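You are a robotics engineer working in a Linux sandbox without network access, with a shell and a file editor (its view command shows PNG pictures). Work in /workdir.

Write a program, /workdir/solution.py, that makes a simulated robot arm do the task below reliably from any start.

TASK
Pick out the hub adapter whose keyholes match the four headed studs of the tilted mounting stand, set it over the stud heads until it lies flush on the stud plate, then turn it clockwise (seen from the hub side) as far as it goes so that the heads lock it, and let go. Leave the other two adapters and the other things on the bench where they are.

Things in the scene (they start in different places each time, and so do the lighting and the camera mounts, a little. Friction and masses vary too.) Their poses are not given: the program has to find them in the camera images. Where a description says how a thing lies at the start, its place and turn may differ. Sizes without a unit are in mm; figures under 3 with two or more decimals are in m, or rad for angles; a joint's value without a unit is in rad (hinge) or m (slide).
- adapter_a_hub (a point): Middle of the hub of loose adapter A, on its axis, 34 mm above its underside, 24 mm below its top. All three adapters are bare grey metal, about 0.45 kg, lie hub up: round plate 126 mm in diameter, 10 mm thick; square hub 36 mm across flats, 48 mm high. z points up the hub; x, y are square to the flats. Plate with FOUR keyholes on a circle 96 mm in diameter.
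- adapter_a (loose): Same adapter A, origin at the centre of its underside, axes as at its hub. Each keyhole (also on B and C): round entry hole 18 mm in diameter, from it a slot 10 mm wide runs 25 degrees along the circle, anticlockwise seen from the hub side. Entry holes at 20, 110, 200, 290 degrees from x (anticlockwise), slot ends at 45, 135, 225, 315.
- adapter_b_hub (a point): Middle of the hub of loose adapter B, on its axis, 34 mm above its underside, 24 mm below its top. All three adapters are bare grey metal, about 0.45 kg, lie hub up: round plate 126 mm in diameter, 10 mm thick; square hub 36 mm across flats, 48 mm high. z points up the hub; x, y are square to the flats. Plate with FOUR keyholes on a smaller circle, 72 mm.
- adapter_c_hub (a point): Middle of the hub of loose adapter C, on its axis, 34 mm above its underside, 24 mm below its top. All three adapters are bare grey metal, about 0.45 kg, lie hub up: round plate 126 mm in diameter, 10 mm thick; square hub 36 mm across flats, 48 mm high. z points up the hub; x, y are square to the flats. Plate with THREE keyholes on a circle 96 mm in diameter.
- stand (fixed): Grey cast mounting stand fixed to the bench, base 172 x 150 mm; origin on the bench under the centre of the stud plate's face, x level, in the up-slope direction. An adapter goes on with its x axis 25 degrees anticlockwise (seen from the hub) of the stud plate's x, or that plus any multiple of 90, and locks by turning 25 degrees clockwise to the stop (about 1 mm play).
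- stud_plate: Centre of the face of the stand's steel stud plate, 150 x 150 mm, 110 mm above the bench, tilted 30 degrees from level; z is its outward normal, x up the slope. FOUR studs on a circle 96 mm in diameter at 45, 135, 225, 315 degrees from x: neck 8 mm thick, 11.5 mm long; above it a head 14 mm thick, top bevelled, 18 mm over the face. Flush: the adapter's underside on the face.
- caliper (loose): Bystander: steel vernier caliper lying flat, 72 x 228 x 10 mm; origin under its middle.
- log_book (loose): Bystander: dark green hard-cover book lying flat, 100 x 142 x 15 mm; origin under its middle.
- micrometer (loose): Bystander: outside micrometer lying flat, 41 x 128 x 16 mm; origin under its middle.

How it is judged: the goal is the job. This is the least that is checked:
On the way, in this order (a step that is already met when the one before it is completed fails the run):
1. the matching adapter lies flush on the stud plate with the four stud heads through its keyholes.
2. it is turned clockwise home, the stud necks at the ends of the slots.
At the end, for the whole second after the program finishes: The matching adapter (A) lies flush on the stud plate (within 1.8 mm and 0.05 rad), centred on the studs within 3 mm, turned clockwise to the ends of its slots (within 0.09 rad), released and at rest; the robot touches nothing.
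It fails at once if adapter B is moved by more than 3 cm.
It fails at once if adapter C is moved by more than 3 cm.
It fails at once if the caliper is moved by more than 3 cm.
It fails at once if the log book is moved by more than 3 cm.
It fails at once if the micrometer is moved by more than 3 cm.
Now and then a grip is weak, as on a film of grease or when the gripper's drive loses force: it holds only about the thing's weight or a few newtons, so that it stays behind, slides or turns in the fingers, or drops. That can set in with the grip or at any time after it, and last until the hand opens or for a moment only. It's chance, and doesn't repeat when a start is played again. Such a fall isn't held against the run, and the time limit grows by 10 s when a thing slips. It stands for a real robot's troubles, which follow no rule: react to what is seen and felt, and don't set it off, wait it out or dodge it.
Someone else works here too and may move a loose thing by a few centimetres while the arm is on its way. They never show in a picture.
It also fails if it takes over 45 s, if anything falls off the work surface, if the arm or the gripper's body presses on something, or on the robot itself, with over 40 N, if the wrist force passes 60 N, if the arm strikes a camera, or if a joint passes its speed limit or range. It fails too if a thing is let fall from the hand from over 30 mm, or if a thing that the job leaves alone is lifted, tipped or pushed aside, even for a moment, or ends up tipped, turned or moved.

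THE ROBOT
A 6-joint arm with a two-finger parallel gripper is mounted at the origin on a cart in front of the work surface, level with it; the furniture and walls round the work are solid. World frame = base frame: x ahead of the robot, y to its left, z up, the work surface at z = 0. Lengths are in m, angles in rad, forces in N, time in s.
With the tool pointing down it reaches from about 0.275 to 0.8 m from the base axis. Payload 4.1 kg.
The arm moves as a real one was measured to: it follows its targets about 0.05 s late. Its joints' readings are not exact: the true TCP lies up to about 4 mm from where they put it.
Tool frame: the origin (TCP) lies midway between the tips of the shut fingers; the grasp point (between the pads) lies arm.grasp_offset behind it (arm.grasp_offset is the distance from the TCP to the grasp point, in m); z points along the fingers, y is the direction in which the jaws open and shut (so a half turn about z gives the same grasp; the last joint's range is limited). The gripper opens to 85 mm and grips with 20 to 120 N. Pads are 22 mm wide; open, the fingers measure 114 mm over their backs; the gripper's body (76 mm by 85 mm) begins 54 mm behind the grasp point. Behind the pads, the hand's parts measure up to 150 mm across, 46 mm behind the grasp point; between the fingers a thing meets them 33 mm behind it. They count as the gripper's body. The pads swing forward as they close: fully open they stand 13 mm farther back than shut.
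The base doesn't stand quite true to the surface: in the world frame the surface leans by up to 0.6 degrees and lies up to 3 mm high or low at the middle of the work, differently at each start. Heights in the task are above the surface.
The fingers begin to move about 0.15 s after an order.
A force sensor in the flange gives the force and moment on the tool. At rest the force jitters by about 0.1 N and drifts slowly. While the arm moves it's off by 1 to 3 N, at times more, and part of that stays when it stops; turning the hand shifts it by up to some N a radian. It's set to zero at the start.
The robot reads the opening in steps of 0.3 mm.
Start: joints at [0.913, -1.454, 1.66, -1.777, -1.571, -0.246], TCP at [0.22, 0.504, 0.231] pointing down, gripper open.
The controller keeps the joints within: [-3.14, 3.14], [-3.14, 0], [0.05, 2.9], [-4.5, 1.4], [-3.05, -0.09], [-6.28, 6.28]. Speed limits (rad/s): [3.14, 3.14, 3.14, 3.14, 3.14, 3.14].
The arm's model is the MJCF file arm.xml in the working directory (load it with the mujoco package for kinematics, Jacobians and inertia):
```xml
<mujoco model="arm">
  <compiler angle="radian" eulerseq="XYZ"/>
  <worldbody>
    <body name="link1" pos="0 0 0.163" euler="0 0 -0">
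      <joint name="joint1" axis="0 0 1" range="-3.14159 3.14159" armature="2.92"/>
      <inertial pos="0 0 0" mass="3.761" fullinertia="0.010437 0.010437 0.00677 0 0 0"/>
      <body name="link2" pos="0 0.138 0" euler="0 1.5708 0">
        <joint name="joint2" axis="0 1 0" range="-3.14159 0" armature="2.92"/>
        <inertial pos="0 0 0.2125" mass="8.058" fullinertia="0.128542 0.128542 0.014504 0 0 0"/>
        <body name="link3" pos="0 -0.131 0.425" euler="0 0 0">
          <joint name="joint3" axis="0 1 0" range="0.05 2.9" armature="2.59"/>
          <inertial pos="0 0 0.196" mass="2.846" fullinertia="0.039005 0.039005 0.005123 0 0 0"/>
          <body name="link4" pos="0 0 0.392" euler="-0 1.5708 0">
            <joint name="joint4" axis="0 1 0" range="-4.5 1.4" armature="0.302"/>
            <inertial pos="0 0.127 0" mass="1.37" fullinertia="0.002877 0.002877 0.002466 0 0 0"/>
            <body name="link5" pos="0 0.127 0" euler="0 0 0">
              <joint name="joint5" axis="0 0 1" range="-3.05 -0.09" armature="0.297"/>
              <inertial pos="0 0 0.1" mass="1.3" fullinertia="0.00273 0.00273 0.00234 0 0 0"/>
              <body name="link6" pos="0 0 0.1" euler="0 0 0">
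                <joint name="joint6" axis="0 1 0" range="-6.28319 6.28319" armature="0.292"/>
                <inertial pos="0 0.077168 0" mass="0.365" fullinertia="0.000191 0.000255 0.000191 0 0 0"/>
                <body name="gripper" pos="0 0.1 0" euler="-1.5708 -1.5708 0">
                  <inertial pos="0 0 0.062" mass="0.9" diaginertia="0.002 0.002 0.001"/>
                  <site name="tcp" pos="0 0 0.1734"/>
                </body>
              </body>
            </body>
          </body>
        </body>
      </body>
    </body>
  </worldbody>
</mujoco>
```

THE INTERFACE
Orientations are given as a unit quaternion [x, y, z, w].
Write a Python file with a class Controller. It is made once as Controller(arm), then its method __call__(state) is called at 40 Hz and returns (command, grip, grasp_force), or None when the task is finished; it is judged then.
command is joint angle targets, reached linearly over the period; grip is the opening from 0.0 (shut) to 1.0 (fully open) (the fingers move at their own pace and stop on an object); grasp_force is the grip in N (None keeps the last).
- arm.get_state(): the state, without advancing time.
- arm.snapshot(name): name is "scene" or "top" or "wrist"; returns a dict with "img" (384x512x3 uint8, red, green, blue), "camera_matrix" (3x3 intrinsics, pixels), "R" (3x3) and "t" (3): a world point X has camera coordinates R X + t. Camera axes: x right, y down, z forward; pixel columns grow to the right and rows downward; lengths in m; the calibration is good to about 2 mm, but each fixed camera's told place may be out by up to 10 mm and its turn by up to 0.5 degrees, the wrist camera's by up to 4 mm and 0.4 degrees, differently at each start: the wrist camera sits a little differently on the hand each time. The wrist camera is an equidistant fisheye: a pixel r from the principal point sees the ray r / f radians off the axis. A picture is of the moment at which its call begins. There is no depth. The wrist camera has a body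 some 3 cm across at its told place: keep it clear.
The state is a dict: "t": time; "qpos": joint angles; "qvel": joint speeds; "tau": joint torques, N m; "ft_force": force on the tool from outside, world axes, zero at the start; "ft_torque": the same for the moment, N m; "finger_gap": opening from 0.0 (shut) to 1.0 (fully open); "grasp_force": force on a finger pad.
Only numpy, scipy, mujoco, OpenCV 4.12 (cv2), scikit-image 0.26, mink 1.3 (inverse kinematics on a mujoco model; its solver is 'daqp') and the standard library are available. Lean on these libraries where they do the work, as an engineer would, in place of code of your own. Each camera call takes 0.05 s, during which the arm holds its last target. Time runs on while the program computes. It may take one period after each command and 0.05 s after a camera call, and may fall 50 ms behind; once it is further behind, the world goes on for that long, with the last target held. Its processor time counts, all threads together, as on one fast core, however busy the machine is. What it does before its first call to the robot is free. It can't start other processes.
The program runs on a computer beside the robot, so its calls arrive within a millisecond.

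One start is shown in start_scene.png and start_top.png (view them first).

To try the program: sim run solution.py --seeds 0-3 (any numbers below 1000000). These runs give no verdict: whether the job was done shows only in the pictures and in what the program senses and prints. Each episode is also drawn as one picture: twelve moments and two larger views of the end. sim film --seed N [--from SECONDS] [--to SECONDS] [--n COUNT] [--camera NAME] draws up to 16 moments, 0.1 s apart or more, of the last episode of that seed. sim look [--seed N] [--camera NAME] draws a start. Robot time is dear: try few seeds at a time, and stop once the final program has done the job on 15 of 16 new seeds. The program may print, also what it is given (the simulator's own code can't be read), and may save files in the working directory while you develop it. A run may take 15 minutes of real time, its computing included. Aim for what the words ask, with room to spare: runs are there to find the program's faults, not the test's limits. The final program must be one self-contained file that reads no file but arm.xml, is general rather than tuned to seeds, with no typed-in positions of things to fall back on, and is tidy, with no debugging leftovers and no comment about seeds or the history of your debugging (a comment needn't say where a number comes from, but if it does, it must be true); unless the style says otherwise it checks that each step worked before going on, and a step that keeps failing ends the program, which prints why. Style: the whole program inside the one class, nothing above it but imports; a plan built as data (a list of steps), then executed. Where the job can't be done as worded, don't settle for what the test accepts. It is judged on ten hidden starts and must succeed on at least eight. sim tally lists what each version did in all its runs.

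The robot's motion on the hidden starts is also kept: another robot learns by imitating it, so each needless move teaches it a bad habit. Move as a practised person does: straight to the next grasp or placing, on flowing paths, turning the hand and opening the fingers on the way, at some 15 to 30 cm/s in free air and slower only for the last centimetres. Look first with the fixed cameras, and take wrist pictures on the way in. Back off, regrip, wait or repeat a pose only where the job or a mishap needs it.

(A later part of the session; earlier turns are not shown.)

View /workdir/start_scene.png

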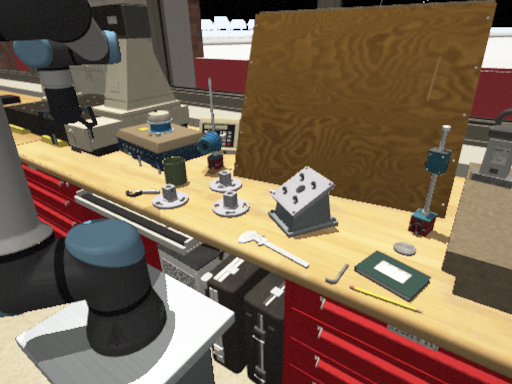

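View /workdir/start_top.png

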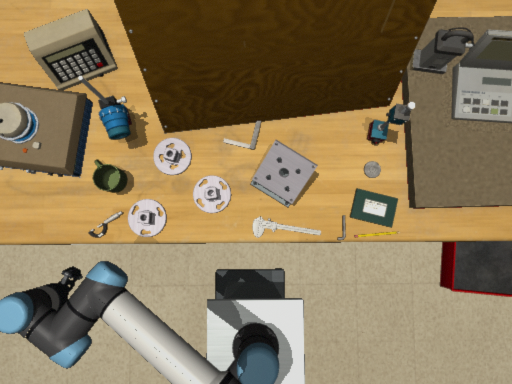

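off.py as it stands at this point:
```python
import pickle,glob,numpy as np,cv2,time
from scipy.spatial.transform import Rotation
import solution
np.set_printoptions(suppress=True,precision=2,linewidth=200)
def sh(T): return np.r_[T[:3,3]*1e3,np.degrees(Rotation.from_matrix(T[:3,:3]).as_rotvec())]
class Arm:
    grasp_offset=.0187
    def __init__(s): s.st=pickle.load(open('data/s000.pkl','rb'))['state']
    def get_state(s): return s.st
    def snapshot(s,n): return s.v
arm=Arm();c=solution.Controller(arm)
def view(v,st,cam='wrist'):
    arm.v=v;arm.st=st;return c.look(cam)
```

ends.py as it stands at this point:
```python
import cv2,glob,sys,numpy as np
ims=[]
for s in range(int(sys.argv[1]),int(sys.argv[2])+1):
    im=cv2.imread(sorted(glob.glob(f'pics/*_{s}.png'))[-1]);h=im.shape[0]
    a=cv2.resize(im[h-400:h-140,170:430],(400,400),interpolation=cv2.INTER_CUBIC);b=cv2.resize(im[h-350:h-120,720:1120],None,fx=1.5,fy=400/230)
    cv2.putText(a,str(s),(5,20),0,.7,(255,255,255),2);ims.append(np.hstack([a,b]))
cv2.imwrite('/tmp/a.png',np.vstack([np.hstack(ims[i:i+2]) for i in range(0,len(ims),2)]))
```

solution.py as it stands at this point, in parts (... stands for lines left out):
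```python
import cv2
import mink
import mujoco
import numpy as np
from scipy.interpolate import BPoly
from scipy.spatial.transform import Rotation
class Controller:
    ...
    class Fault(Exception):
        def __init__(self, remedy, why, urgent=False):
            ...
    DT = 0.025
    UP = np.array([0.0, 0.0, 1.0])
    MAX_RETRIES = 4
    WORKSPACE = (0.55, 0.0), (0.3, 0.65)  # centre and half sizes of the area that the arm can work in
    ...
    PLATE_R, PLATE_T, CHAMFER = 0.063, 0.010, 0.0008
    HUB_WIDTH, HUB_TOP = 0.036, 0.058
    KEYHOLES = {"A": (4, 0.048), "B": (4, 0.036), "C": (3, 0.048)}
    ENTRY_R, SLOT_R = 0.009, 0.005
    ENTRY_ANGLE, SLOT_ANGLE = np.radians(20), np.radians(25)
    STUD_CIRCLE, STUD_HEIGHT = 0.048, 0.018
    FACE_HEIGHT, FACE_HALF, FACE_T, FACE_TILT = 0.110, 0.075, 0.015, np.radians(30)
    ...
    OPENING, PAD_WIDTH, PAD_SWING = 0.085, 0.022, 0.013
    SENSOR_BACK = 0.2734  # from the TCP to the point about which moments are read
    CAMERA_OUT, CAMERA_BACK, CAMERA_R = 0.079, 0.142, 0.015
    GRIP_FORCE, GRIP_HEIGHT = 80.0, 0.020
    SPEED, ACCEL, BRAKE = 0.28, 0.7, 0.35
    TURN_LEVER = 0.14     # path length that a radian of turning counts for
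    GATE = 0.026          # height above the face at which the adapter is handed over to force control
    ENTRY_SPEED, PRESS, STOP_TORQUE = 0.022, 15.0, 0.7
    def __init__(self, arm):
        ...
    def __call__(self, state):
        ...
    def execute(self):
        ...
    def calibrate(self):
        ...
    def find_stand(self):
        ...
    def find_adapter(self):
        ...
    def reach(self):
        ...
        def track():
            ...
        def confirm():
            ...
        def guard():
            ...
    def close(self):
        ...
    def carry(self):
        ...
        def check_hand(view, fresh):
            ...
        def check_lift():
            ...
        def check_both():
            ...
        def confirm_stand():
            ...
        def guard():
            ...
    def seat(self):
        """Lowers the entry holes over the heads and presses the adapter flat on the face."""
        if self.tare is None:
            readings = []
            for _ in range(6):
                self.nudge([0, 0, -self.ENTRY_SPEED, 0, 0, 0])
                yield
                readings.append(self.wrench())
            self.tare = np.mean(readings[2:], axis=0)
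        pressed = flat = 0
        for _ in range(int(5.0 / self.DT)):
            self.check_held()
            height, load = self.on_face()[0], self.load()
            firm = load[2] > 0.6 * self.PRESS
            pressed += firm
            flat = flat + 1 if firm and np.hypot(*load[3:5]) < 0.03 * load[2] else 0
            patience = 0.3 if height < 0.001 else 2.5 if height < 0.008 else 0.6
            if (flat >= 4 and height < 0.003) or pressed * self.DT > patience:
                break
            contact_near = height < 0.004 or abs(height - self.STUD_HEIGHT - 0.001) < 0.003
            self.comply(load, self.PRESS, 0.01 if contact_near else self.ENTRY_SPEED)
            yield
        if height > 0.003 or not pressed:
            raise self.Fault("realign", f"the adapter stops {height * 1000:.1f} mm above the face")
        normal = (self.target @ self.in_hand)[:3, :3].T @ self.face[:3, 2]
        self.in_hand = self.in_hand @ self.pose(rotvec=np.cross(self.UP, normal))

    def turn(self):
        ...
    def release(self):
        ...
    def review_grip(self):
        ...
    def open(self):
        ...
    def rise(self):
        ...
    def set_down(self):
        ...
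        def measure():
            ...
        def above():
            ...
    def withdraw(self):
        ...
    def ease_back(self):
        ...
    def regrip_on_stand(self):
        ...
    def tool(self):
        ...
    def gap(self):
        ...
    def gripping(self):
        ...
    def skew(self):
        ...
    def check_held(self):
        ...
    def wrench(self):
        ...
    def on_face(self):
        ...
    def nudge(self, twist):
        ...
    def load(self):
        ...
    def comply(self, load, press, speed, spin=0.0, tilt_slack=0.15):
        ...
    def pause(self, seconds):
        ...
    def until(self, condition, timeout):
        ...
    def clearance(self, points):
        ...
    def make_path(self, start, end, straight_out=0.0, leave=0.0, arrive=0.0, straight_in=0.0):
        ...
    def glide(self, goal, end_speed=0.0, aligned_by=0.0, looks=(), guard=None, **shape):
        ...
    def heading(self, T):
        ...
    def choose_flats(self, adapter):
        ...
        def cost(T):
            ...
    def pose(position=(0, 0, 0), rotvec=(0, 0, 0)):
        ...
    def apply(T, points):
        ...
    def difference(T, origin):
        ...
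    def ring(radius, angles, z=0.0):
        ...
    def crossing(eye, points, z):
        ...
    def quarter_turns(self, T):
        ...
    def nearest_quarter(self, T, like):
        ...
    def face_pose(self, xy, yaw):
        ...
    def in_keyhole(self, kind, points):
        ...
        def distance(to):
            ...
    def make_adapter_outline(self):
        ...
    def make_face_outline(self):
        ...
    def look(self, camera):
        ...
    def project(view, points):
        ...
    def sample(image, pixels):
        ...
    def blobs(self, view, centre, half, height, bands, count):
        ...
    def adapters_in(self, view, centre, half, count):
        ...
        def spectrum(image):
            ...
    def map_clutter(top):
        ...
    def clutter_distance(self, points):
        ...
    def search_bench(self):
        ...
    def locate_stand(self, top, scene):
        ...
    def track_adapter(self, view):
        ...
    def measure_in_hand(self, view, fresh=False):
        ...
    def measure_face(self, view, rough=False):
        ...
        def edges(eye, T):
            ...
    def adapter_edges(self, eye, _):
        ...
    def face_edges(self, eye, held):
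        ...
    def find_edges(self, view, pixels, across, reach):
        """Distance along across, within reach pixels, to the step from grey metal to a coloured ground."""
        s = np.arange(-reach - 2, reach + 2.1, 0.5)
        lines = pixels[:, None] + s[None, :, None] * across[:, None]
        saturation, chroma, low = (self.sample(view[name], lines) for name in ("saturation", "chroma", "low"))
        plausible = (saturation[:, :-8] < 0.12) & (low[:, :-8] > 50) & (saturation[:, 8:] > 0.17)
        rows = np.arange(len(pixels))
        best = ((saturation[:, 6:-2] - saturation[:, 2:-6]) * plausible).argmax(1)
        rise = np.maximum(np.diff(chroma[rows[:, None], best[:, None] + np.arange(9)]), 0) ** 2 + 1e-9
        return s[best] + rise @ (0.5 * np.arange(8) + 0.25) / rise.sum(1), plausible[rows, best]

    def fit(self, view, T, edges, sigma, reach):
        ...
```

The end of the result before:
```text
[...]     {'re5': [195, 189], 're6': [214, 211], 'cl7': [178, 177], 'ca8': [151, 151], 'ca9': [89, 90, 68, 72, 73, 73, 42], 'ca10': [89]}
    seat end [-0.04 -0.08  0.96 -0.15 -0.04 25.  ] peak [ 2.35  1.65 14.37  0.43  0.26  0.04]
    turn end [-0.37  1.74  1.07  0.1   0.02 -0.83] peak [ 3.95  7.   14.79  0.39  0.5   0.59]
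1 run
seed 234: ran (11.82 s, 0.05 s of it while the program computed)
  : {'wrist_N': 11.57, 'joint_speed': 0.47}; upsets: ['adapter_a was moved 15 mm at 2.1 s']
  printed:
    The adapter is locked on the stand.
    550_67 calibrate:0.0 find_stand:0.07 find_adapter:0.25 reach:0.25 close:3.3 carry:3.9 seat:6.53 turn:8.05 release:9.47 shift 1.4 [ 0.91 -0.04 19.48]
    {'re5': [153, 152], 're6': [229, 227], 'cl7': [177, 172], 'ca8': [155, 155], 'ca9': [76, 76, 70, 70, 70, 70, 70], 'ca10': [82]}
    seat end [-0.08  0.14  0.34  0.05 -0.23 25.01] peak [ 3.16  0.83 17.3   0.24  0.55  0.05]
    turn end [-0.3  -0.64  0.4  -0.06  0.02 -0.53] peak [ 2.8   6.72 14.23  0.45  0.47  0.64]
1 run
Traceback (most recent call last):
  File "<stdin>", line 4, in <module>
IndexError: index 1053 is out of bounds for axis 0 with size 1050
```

```bash
cd /workdir; cat > t9.py <<'E'
from off import *
ims=[]
for f in sorted(glob.glob('data/r*')):
    pics,log=pickle.load(open(f,'rb'))
    idx=[i for i,p in enumerate(pics) if p[0]=='carry'][-3:]
    T=[l for l in log if l[0]=='turn']
    if not T or len(idx)<3: continue
    a,b,g=(pics[i] for i in idx);v=view(a[1],a[3])
    P=a[2]@b[6];px=c.project(v,c.apply(P,c.ring(.058,np.linspace(-1.5,1.5,30),.01)))
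    c.in_hand=a[6];_,n=c.fit(v,P,c.adapter_edges,[.002,.004,.002,.01,.02,.02],8);c.measure_in_hand(v,True);H=c.in_hand
    out=[]
    v2=view(g[1],g[3]);c.face=g[7];c.measure_face(v2);F=c.face
    _,n2=c.fit(v2,F,lambda e,X:c.face_edges(e,np.linalg.inv(X)@g[2]@H),[1e-4]*6,2)
    l=T[len(T)//2]
    print(f[6:-4].ljust(8),'sat',np.median(c.sample(v['saturation'],px)).round(3),'low',c.sample(v['low'],px).min().round(),n,n2,'dz B->C',sh(np.linalg.inv(g[7])@F)[2].round(1),'flush h',sh(np.linalg.inv(F)@l[3]@H)[:3])
    if f[6:-4] in('601_199','415_316'):
        for p,FF in((b,g[7]),(g,F)):
            im=cv2.resize(p[1]['img'],None,fx=2,fy=2);vv=view(p[1],p[3])
            for q in c.project(vv,c.apply(FF,c.face_outline[0][::3])): cv2.circle(im,tuple((q*2+.5).round().astype(int).tolist()),1,(255,0,0),-1)
            ims.append(im[:600,150:1024])
cv2.imwrite('/tmp/a.png',np.vstack([np.hstack(ims[:2]),np.hstack(ims[2:])])[...,::-1])
E
python t9.py
```

View /tmp/a.png

```text
415_316  sat 0.02 low 97.0 151 89 dz B->C -0.6 flush h [-0.08  0.52  0.98]
430_313  sat 0.013 low 111.0 149 81 dz B->C -0.4 flush h [0.02 0.35 0.38]
442_280  sat 0.024 low 138.0 133 94 dz B->C -2.4 flush h [-0.08  0.32  0.36]
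475_310  sat 0.019 low 105.0 156 84 dz B->C 0.0 flush h [-0.3   0.89  0.57]
478_241  sat 0.008 low 173.0 82 91 dz B->C -0.6 flush h [ 0.07  0.38 -0.31]
481_121  sat 0.011 low 132.0 154 81 dz B->C 0.6 flush h [-0.1   0.31 -0.08]
532_136  sat 0.018 low 107.0 154 92 dz B->C 0.2 flush h [ 0.14  0.26 -0.32]
535_208  sat 0.027 low 128.0 156 94 dz B->C 0.1 flush h [ 0.4   0.09 -0.5 ]
535_49   sat 0.018 low 166.0 154 85 dz B->C -2.1 flush h [ 0.14 -0.03 -0.04]
547_226  sat 0.014 low 128.0 158 77 dz B->C -2.3 flush h [-0.3   0.54  0.88]
547_91   sat 0.046 low 107.0 157 88 dz B->C 1.7 flush h [ 2.25  1.34 -0.19]
550_67   sat 0.009 low 122.0 154 82 dz B->C -3.2 flush h [-0.24  0.31  0.35]
568_175  sat 0.023 low 176.0 95 93 dz B->C -0.1 flush h [ 0.16 -0.03 -1.12]
583_235  sat 0.066 low 139.0 157 95 dz B->C -0.1 flush h [ 0.15  0.17 -0.57]
598_337  sat 0.018 low 96.0 155 91 dz B->C 0.5 flush h [-0.28  0.36 -0.09]
601_199  sat 0.014 low 122.0 154 79 dz B->C -0.2 flush h [0.21 0.34 1.69]
```

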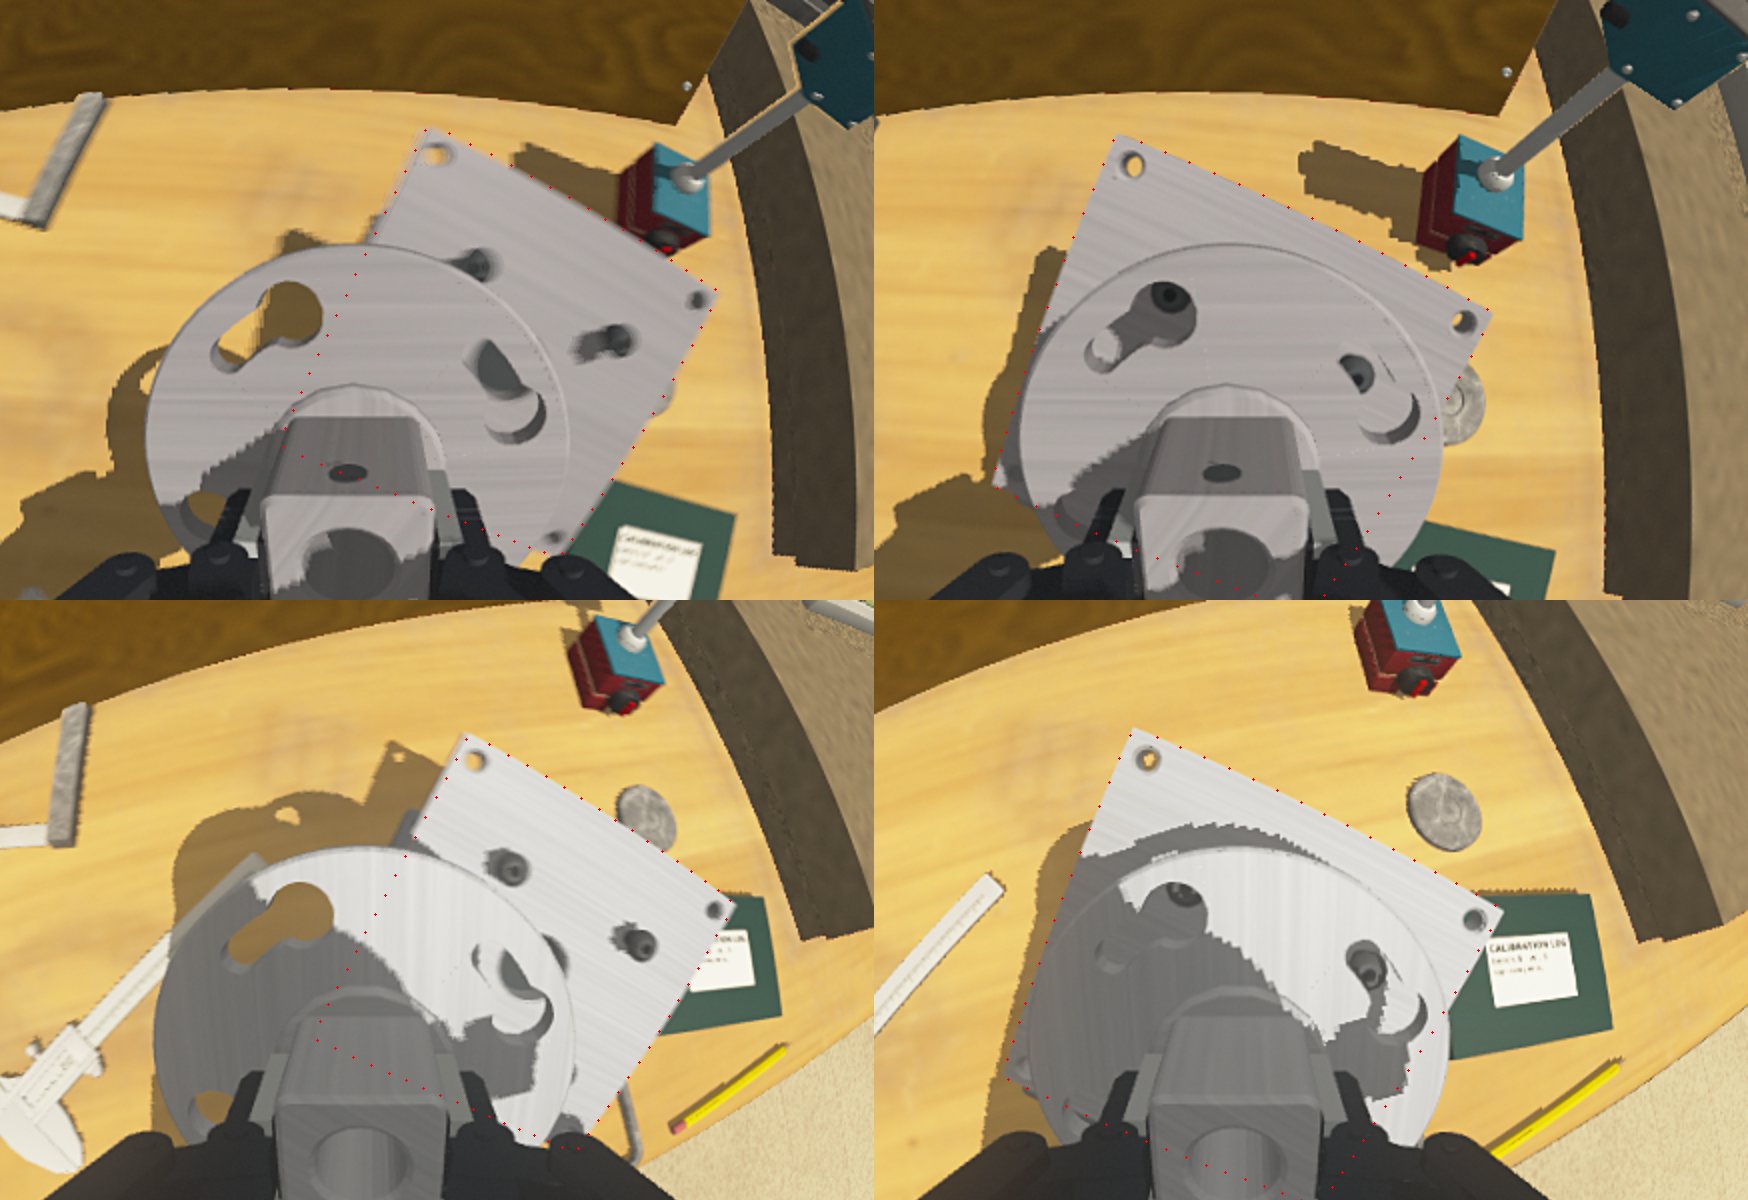

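```bash
cd /workdir; python - <<'E'
s=open('solution.py').read()
def rep(a,b):
    global s
    assert s.count(a)==1,a
    s=s.replace(a,b)
rep("        plausible = (saturation[:, :-8] < 0.12) & (low[:, :-8] > 50) & (saturation[:, 8:] > 0.17)\n",
"""        inner, outer = saturation[:, :-8], saturation[:, 8:]
        plausible = (inner < 0.15) & (low[:, :-8] > 50) & (outer > np.maximum(inner + 0.08, 0.17))
""")
rep("(flat >= 4 and height < 0.003)","(flat >= 4 and height < 0.004)");rep("if height > 0.003 or not","if height > 0.004 or not");rep("contact_near = height < 0.004","contact_near = height < 0.0045")
open('solution.py','w').write(s)
E
python t9.py; awk 'length>120{print FNR}' solution.py; sim run solution.py --seeds 300-307 | grep -v "drawn, pic" | sed 's/peaks (.*limit)//'; python ends.py 300 307
```

View /tmp/a.png

```text
415_316  sat 0.02 low 97.0 151 89 dz B->C -0.6 flush h [-0.08  0.51  1.  ]
430_313  sat 0.013 low 111.0 149 81 dz B->C -0.4 flush h [0.02 0.35 0.38]
442_280  sat 0.024 low 138.0 133 94 dz B->C -2.4 flush h [-0.08  0.32  0.36]
475_310  sat 0.019 low 105.0 156 84 dz B->C 0.0 flush h [-0.3   0.89  0.57]
478_241  sat 0.008 low 173.0 82 91 dz B->C -0.6 flush h [ 0.08  0.38 -0.3 ]
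481_121  sat 0.011 low 132.0 154 81 dz B->C 0.6 flush h [-0.1   0.31 -0.08]
532_136  sat 0.018 low 107.0 154 92 dz B->C 0.2 flush h [ 0.14  0.26 -0.32]
535_208  sat 0.027 low 128.0 156 94 dz B->C 0.1 flush h [ 0.4   0.09 -0.5 ]
535_49   sat 0.018 low 166.0 154 85 dz B->C -2.1 flush h [ 0.14 -0.03 -0.04]
547_226  sat 0.014 low 128.0 158 77 dz B->C -2.3 flush h [-0.3   0.54  0.88]
547_91   sat 0.046 low 107.0 157 88 dz B->C 1.7 flush h [ 2.25  1.34 -0.19]
550_67   sat 0.009 low 122.0 154 82 dz B->C -3.2 flush h [-0.24  0.31  0.35]
568_175  sat 0.023 low 176.0 95 93 dz B->C -0.1 flush h [ 0.16 -0.03 -1.12]
583_235  sat 0.066 low 139.0 157 95 dz B->C -0.1 flush h [ 0.15  0.17 -0.57]
598_337  sat 0.018 low 96.0 155 91 dz B->C 0.5 flush h [-0.28  0.36 -0.09]
601_199  sat 0.014 low 122.0 154 79 dz B->C -0.2 flush h [0.21 0.34 1.69]
seed 300: ran (12.18 s, 0.06 s of it while the program computed)
  : {'wrist_N': 12.37, 'joint_speed': 0.48}; upsets: ['adapter_a was moved 15 mm at 1.7 s']
  printed:
    The adapter is locked on the stand.
seed 301: ran (11.13 s, 0.06 s of it while the program computed)
  : {'wrist_N': 12.19, 'joint_speed': 0.23}; upsets: ['adapter_a was moved 23 mm at 1.6 s']
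  printed:
    The adapter is locked on the stand.
seed 302: ran (11.3 s, 0.05 s of it while the program computed)
  : {'wrist_N': 11.84, 'joint_speed': 0.19}; upsets: ['adapter_a was moved 35 mm at 1.0 s']
  printed:
    The adapter is locked on the stand.
seed 303: ran (11.05 s)
  : {'wrist_N': 11.08, 'joint_speed': 0.33}
  printed:
    The adapter is locked on the stand.
seed 304: ran (11.42 s, 0.05 s of it while the program computed)
  : {'wrist_N': 13.69, 'joint_speed': 0.45}
  printed:
    The adapter is locked on the stand.
seed 305: ran (11.62 s, 0.07 s of it while the program computed)
  : {'wrist_N': 11.59, 'joint_speed': 0.19}; upsets: ['adapter_a was moved 32 mm at 1.4 s']
  printed:
    The adapter is locked on the stand.
seed 306: ran (12.05 s, 0.07 s of it while the program computed)
  : {'wrist_N': 13.32, 'joint_speed': 0.43}; upsets: ['adapter_a was moved 31 mm at 1.7 s']
  printed:
    The adapter is locked on the stand.
seed 307: ran (11.92 s, 0.07 s of it while the program computed)
  : {'wrist_N': 12.03, 'joint_speed': 0.37}
  printed:
    The adapter is locked on the stand.
8 run
```

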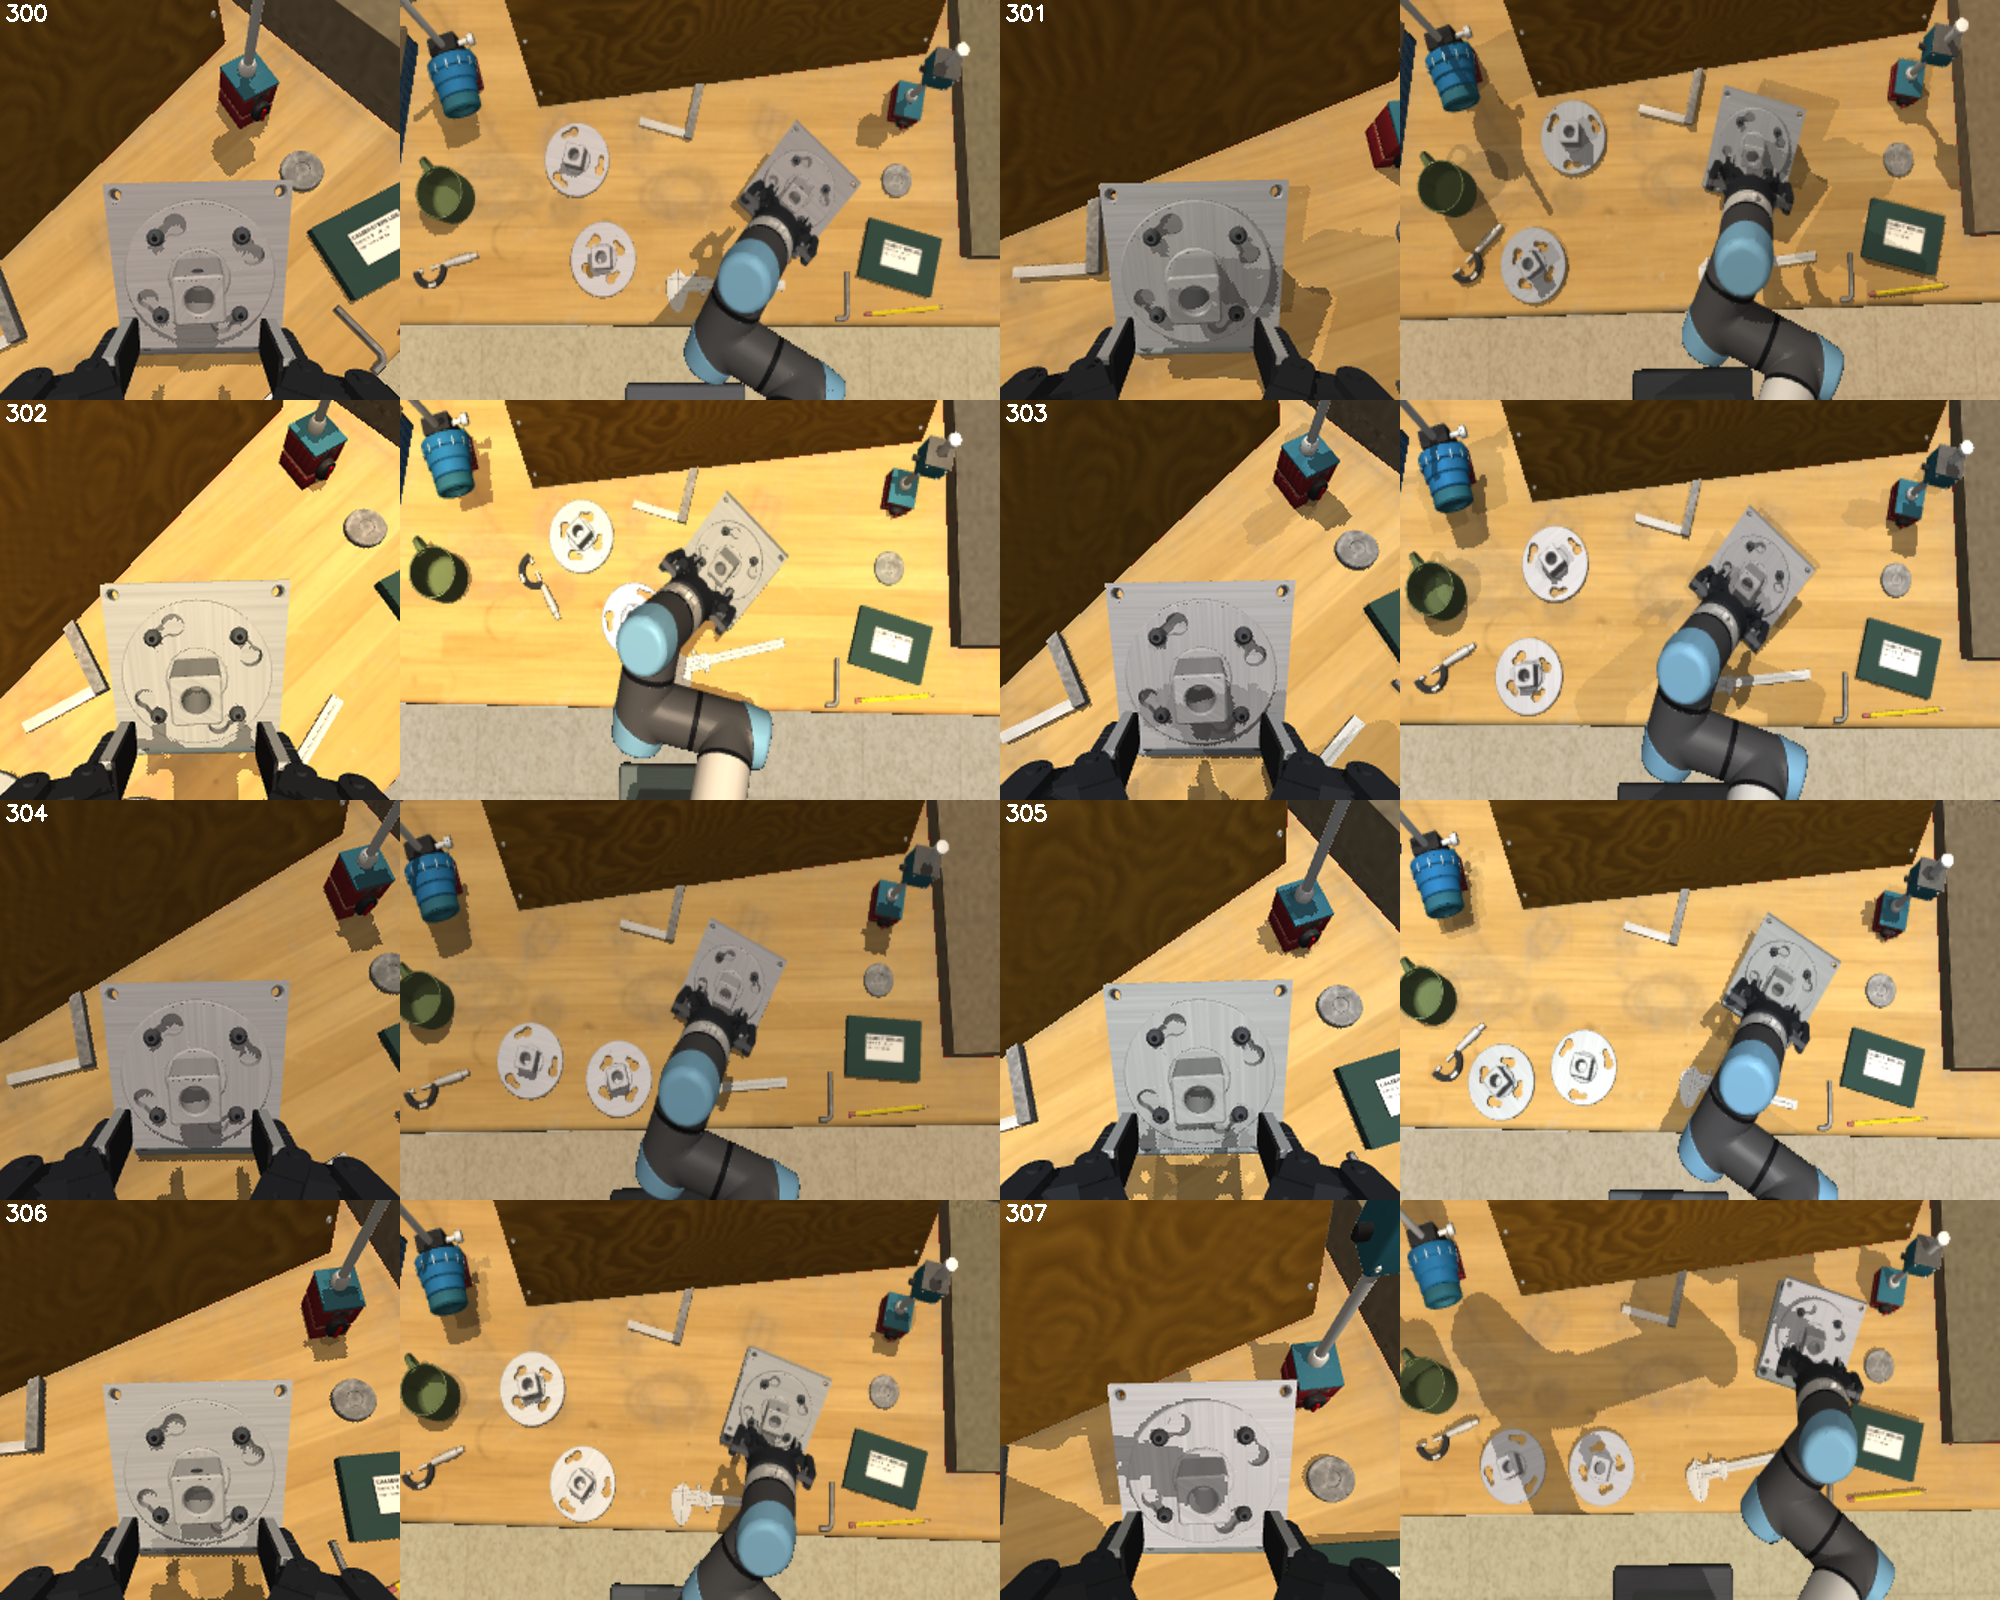

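```bash
cd /workdir; sim run solution.py --seeds 308-315 | grep -v "drawn, pic" | sed 's/peaks (.*limit)//'; python ends.py 308 315; sim tally
```

View /tmp/a.png

```text
seed 308: ran (10.95 s, 0.07 s of it while the program computed)
  : {'wrist_N': 11.14, 'joint_speed': 0.24}; upsets: ['adapter_a was moved 21 mm at 1.5 s']
  printed:
    The adapter is locked on the stand.
seed 309: ran (11.87 s, 0.07 s of it while the program computed)
  : {'wrist_N': 13.05, 'joint_speed': 0.22}
  printed:
    The adapter is locked on the stand.
seed 310: stopped at 6.52 s: the force at the wrist passed 60 N (6.52 s, 0.07 s of it while the program computed)
  : {'wrist_N': 60.82, 'joint_speed': 0.45}
  printed:
    Step 'carry': the adapter met something on the way; going on with plan 'realign'
seed 311: ran (11.19 s, 0.09 s of it while the program computed)
  : {'wrist_N': 11.38, 'joint_speed': 0.21}
  printed:
    The adapter is locked on the stand.
seed 312: ran (11.5 s)
  : {'wrist_N': 13.15, 'joint_speed': 0.32}; upsets: ['adapter_a was moved 31 mm at 1.4 s']
  printed:
    The adapter is locked on the stand.
seed 313: ran (11.22 s, 0.07 s of it while the program computed)
  : {'wrist_N': 11.44, 'joint_speed': 0.23}; upsets: ['adapter_a was moved 16 mm at 1.4 s']
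  printed:
    The adapter is locked on the stand.
seed 314: ran (11.17 s, 0.07 s of it while the program computed)
  : {'wrist_N': 12.69, 'joint_speed': 0.34}; upsets: ['adapter_a was moved 18 mm at 1.1 s']
  printed:
    The adapter is locked on the stand.
seed 315: ran (13.1 s)
  : {'wrist_N': 11.75, 'joint_speed': 0.21}
  printed:
    Step 'carry': the grip gives way; going on with plan 'slipped'
    Step 'review_grip': the grip needs renewing; going on with plan 'set down'
    The adapter is locked on the stand.
8 run
versions 1-2: 12 runs
version 3, dev.py: 2 runs, on seeds 0-1; peak wrist force 11 N, highest fall 1 mm, largest shift of a thing to be left alone 2 mm
version 4, dev.py: 2 runs, on seeds 0-1; peak wrist force 14 N, highest fall 0 mm, largest shift of a thing to be left alone 1 mm
version 5, dev.py: 6 runs, on seeds 2-7; peak wrist force 13 N, highest fall 0 mm, largest shift of a thing to be left alone 0 mm
version 6, dev.py: 6 runs, on seeds 8-13; peak wrist force 18 N, highest fall 95 mm, largest shift of a thing to be left alone 11 mm
version 7, dev.py: 3 runs, on seeds 0-2; peak wrist force 19 N, highest fall 0 mm, largest shift of a thing to be left alone 0 mm
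version 8, dev.py: 4 runs, on seeds 3-6; peak wrist force 11 N, highest fall 38 mm, largest shift of a thing to be left alone 30 mm
version 9, dev.py: 5 runs, on seeds 0-4; peak wrist force 17 N, highest fall 1 mm, largest shift of a thing to be left alone 0 mm
version 10, dev.py: 1 runs, on seeds 4; peak wrist force 12 N, highest fall 0 mm, largest shift of a thing to be left alone 0 mm
version 11, dev.py: 1 runs, on seeds 13; peak wrist force 14 N, highest fall 0 mm, largest shift of a thing to be left alone 0 mm
version 12, solution.py: 8 runs, on seeds 100-107; peak wrist force 13 N, highest fall 0 mm, largest shift of a thing to be left alone 0 mm
version 13, dev.py: 4 runs, on seeds 203,212,226,234; peak wrist force 14 N, highest fall 0 mm, largest shift of a thing to be left alone 0 mm
version 14, solution.py as it stands: 16 runs, on seeds 300-315; peak wrist force 61 N, highest fall 0 mm, largest shift of a thing to be left alone 0 mm
```

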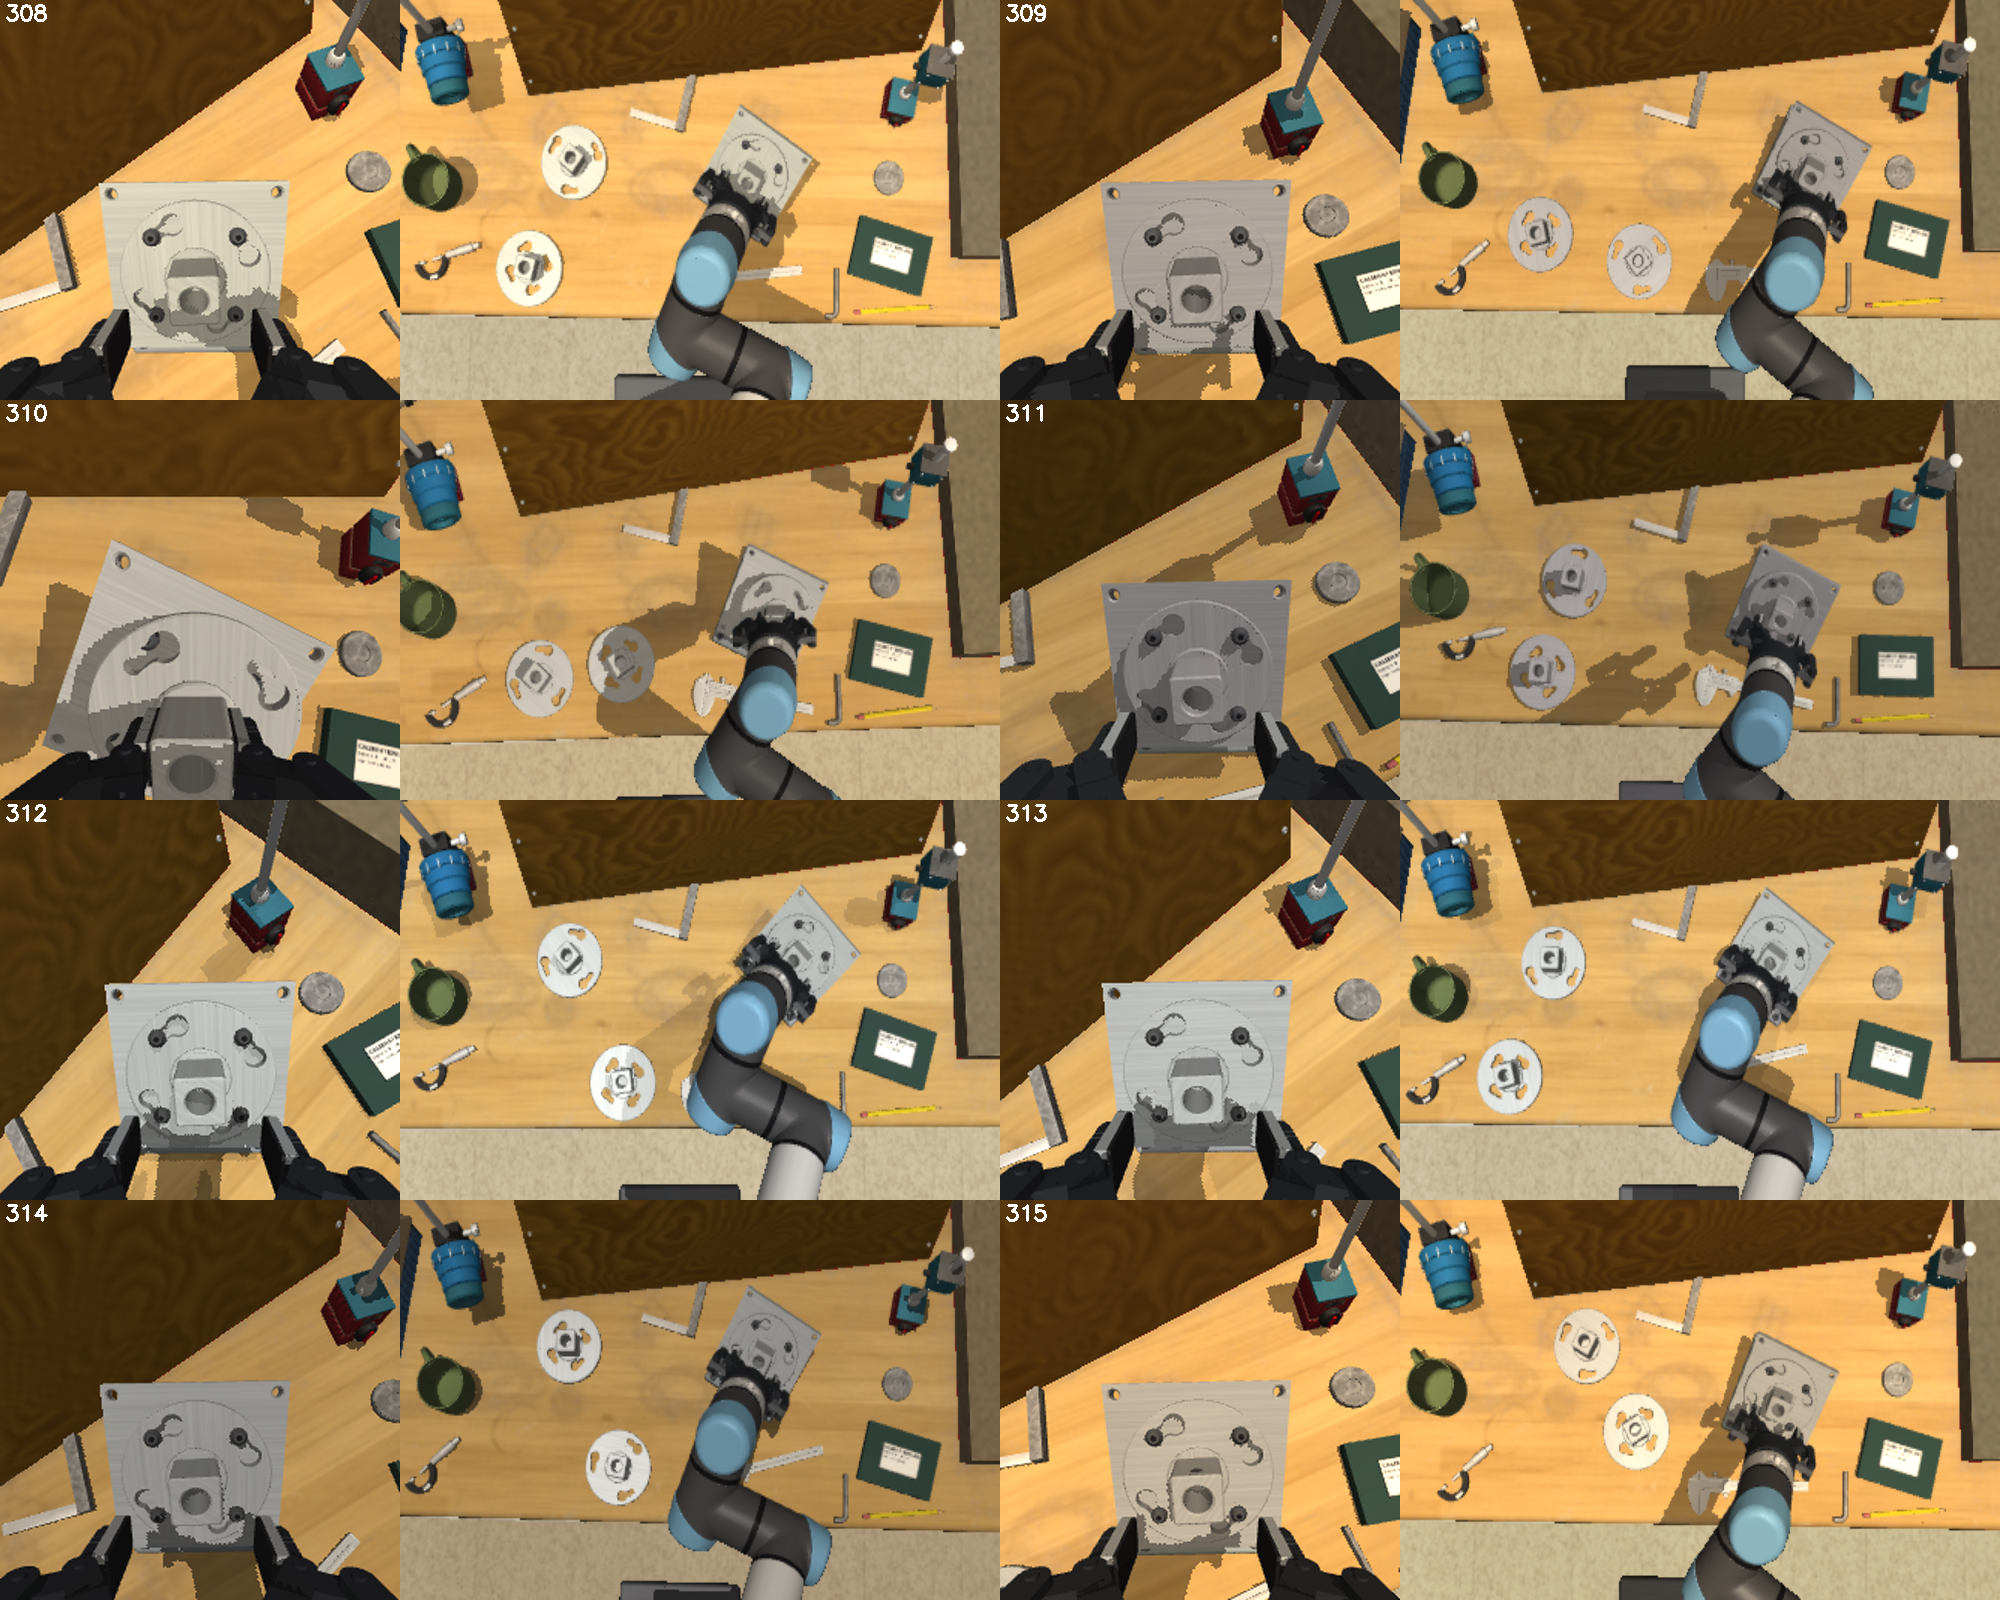

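```bash
cd /workdir; sim film --seed 310 --from 5.4 --to 6.5 --n 12 --camera wrist | tee /tmp/o; cp $(grep -o '/workdir/pics/.*png' /tmp/o) /tmp/a.png
```

View /tmp/a.png

```text
picture: /workdir/pics/part_0_310.png
```

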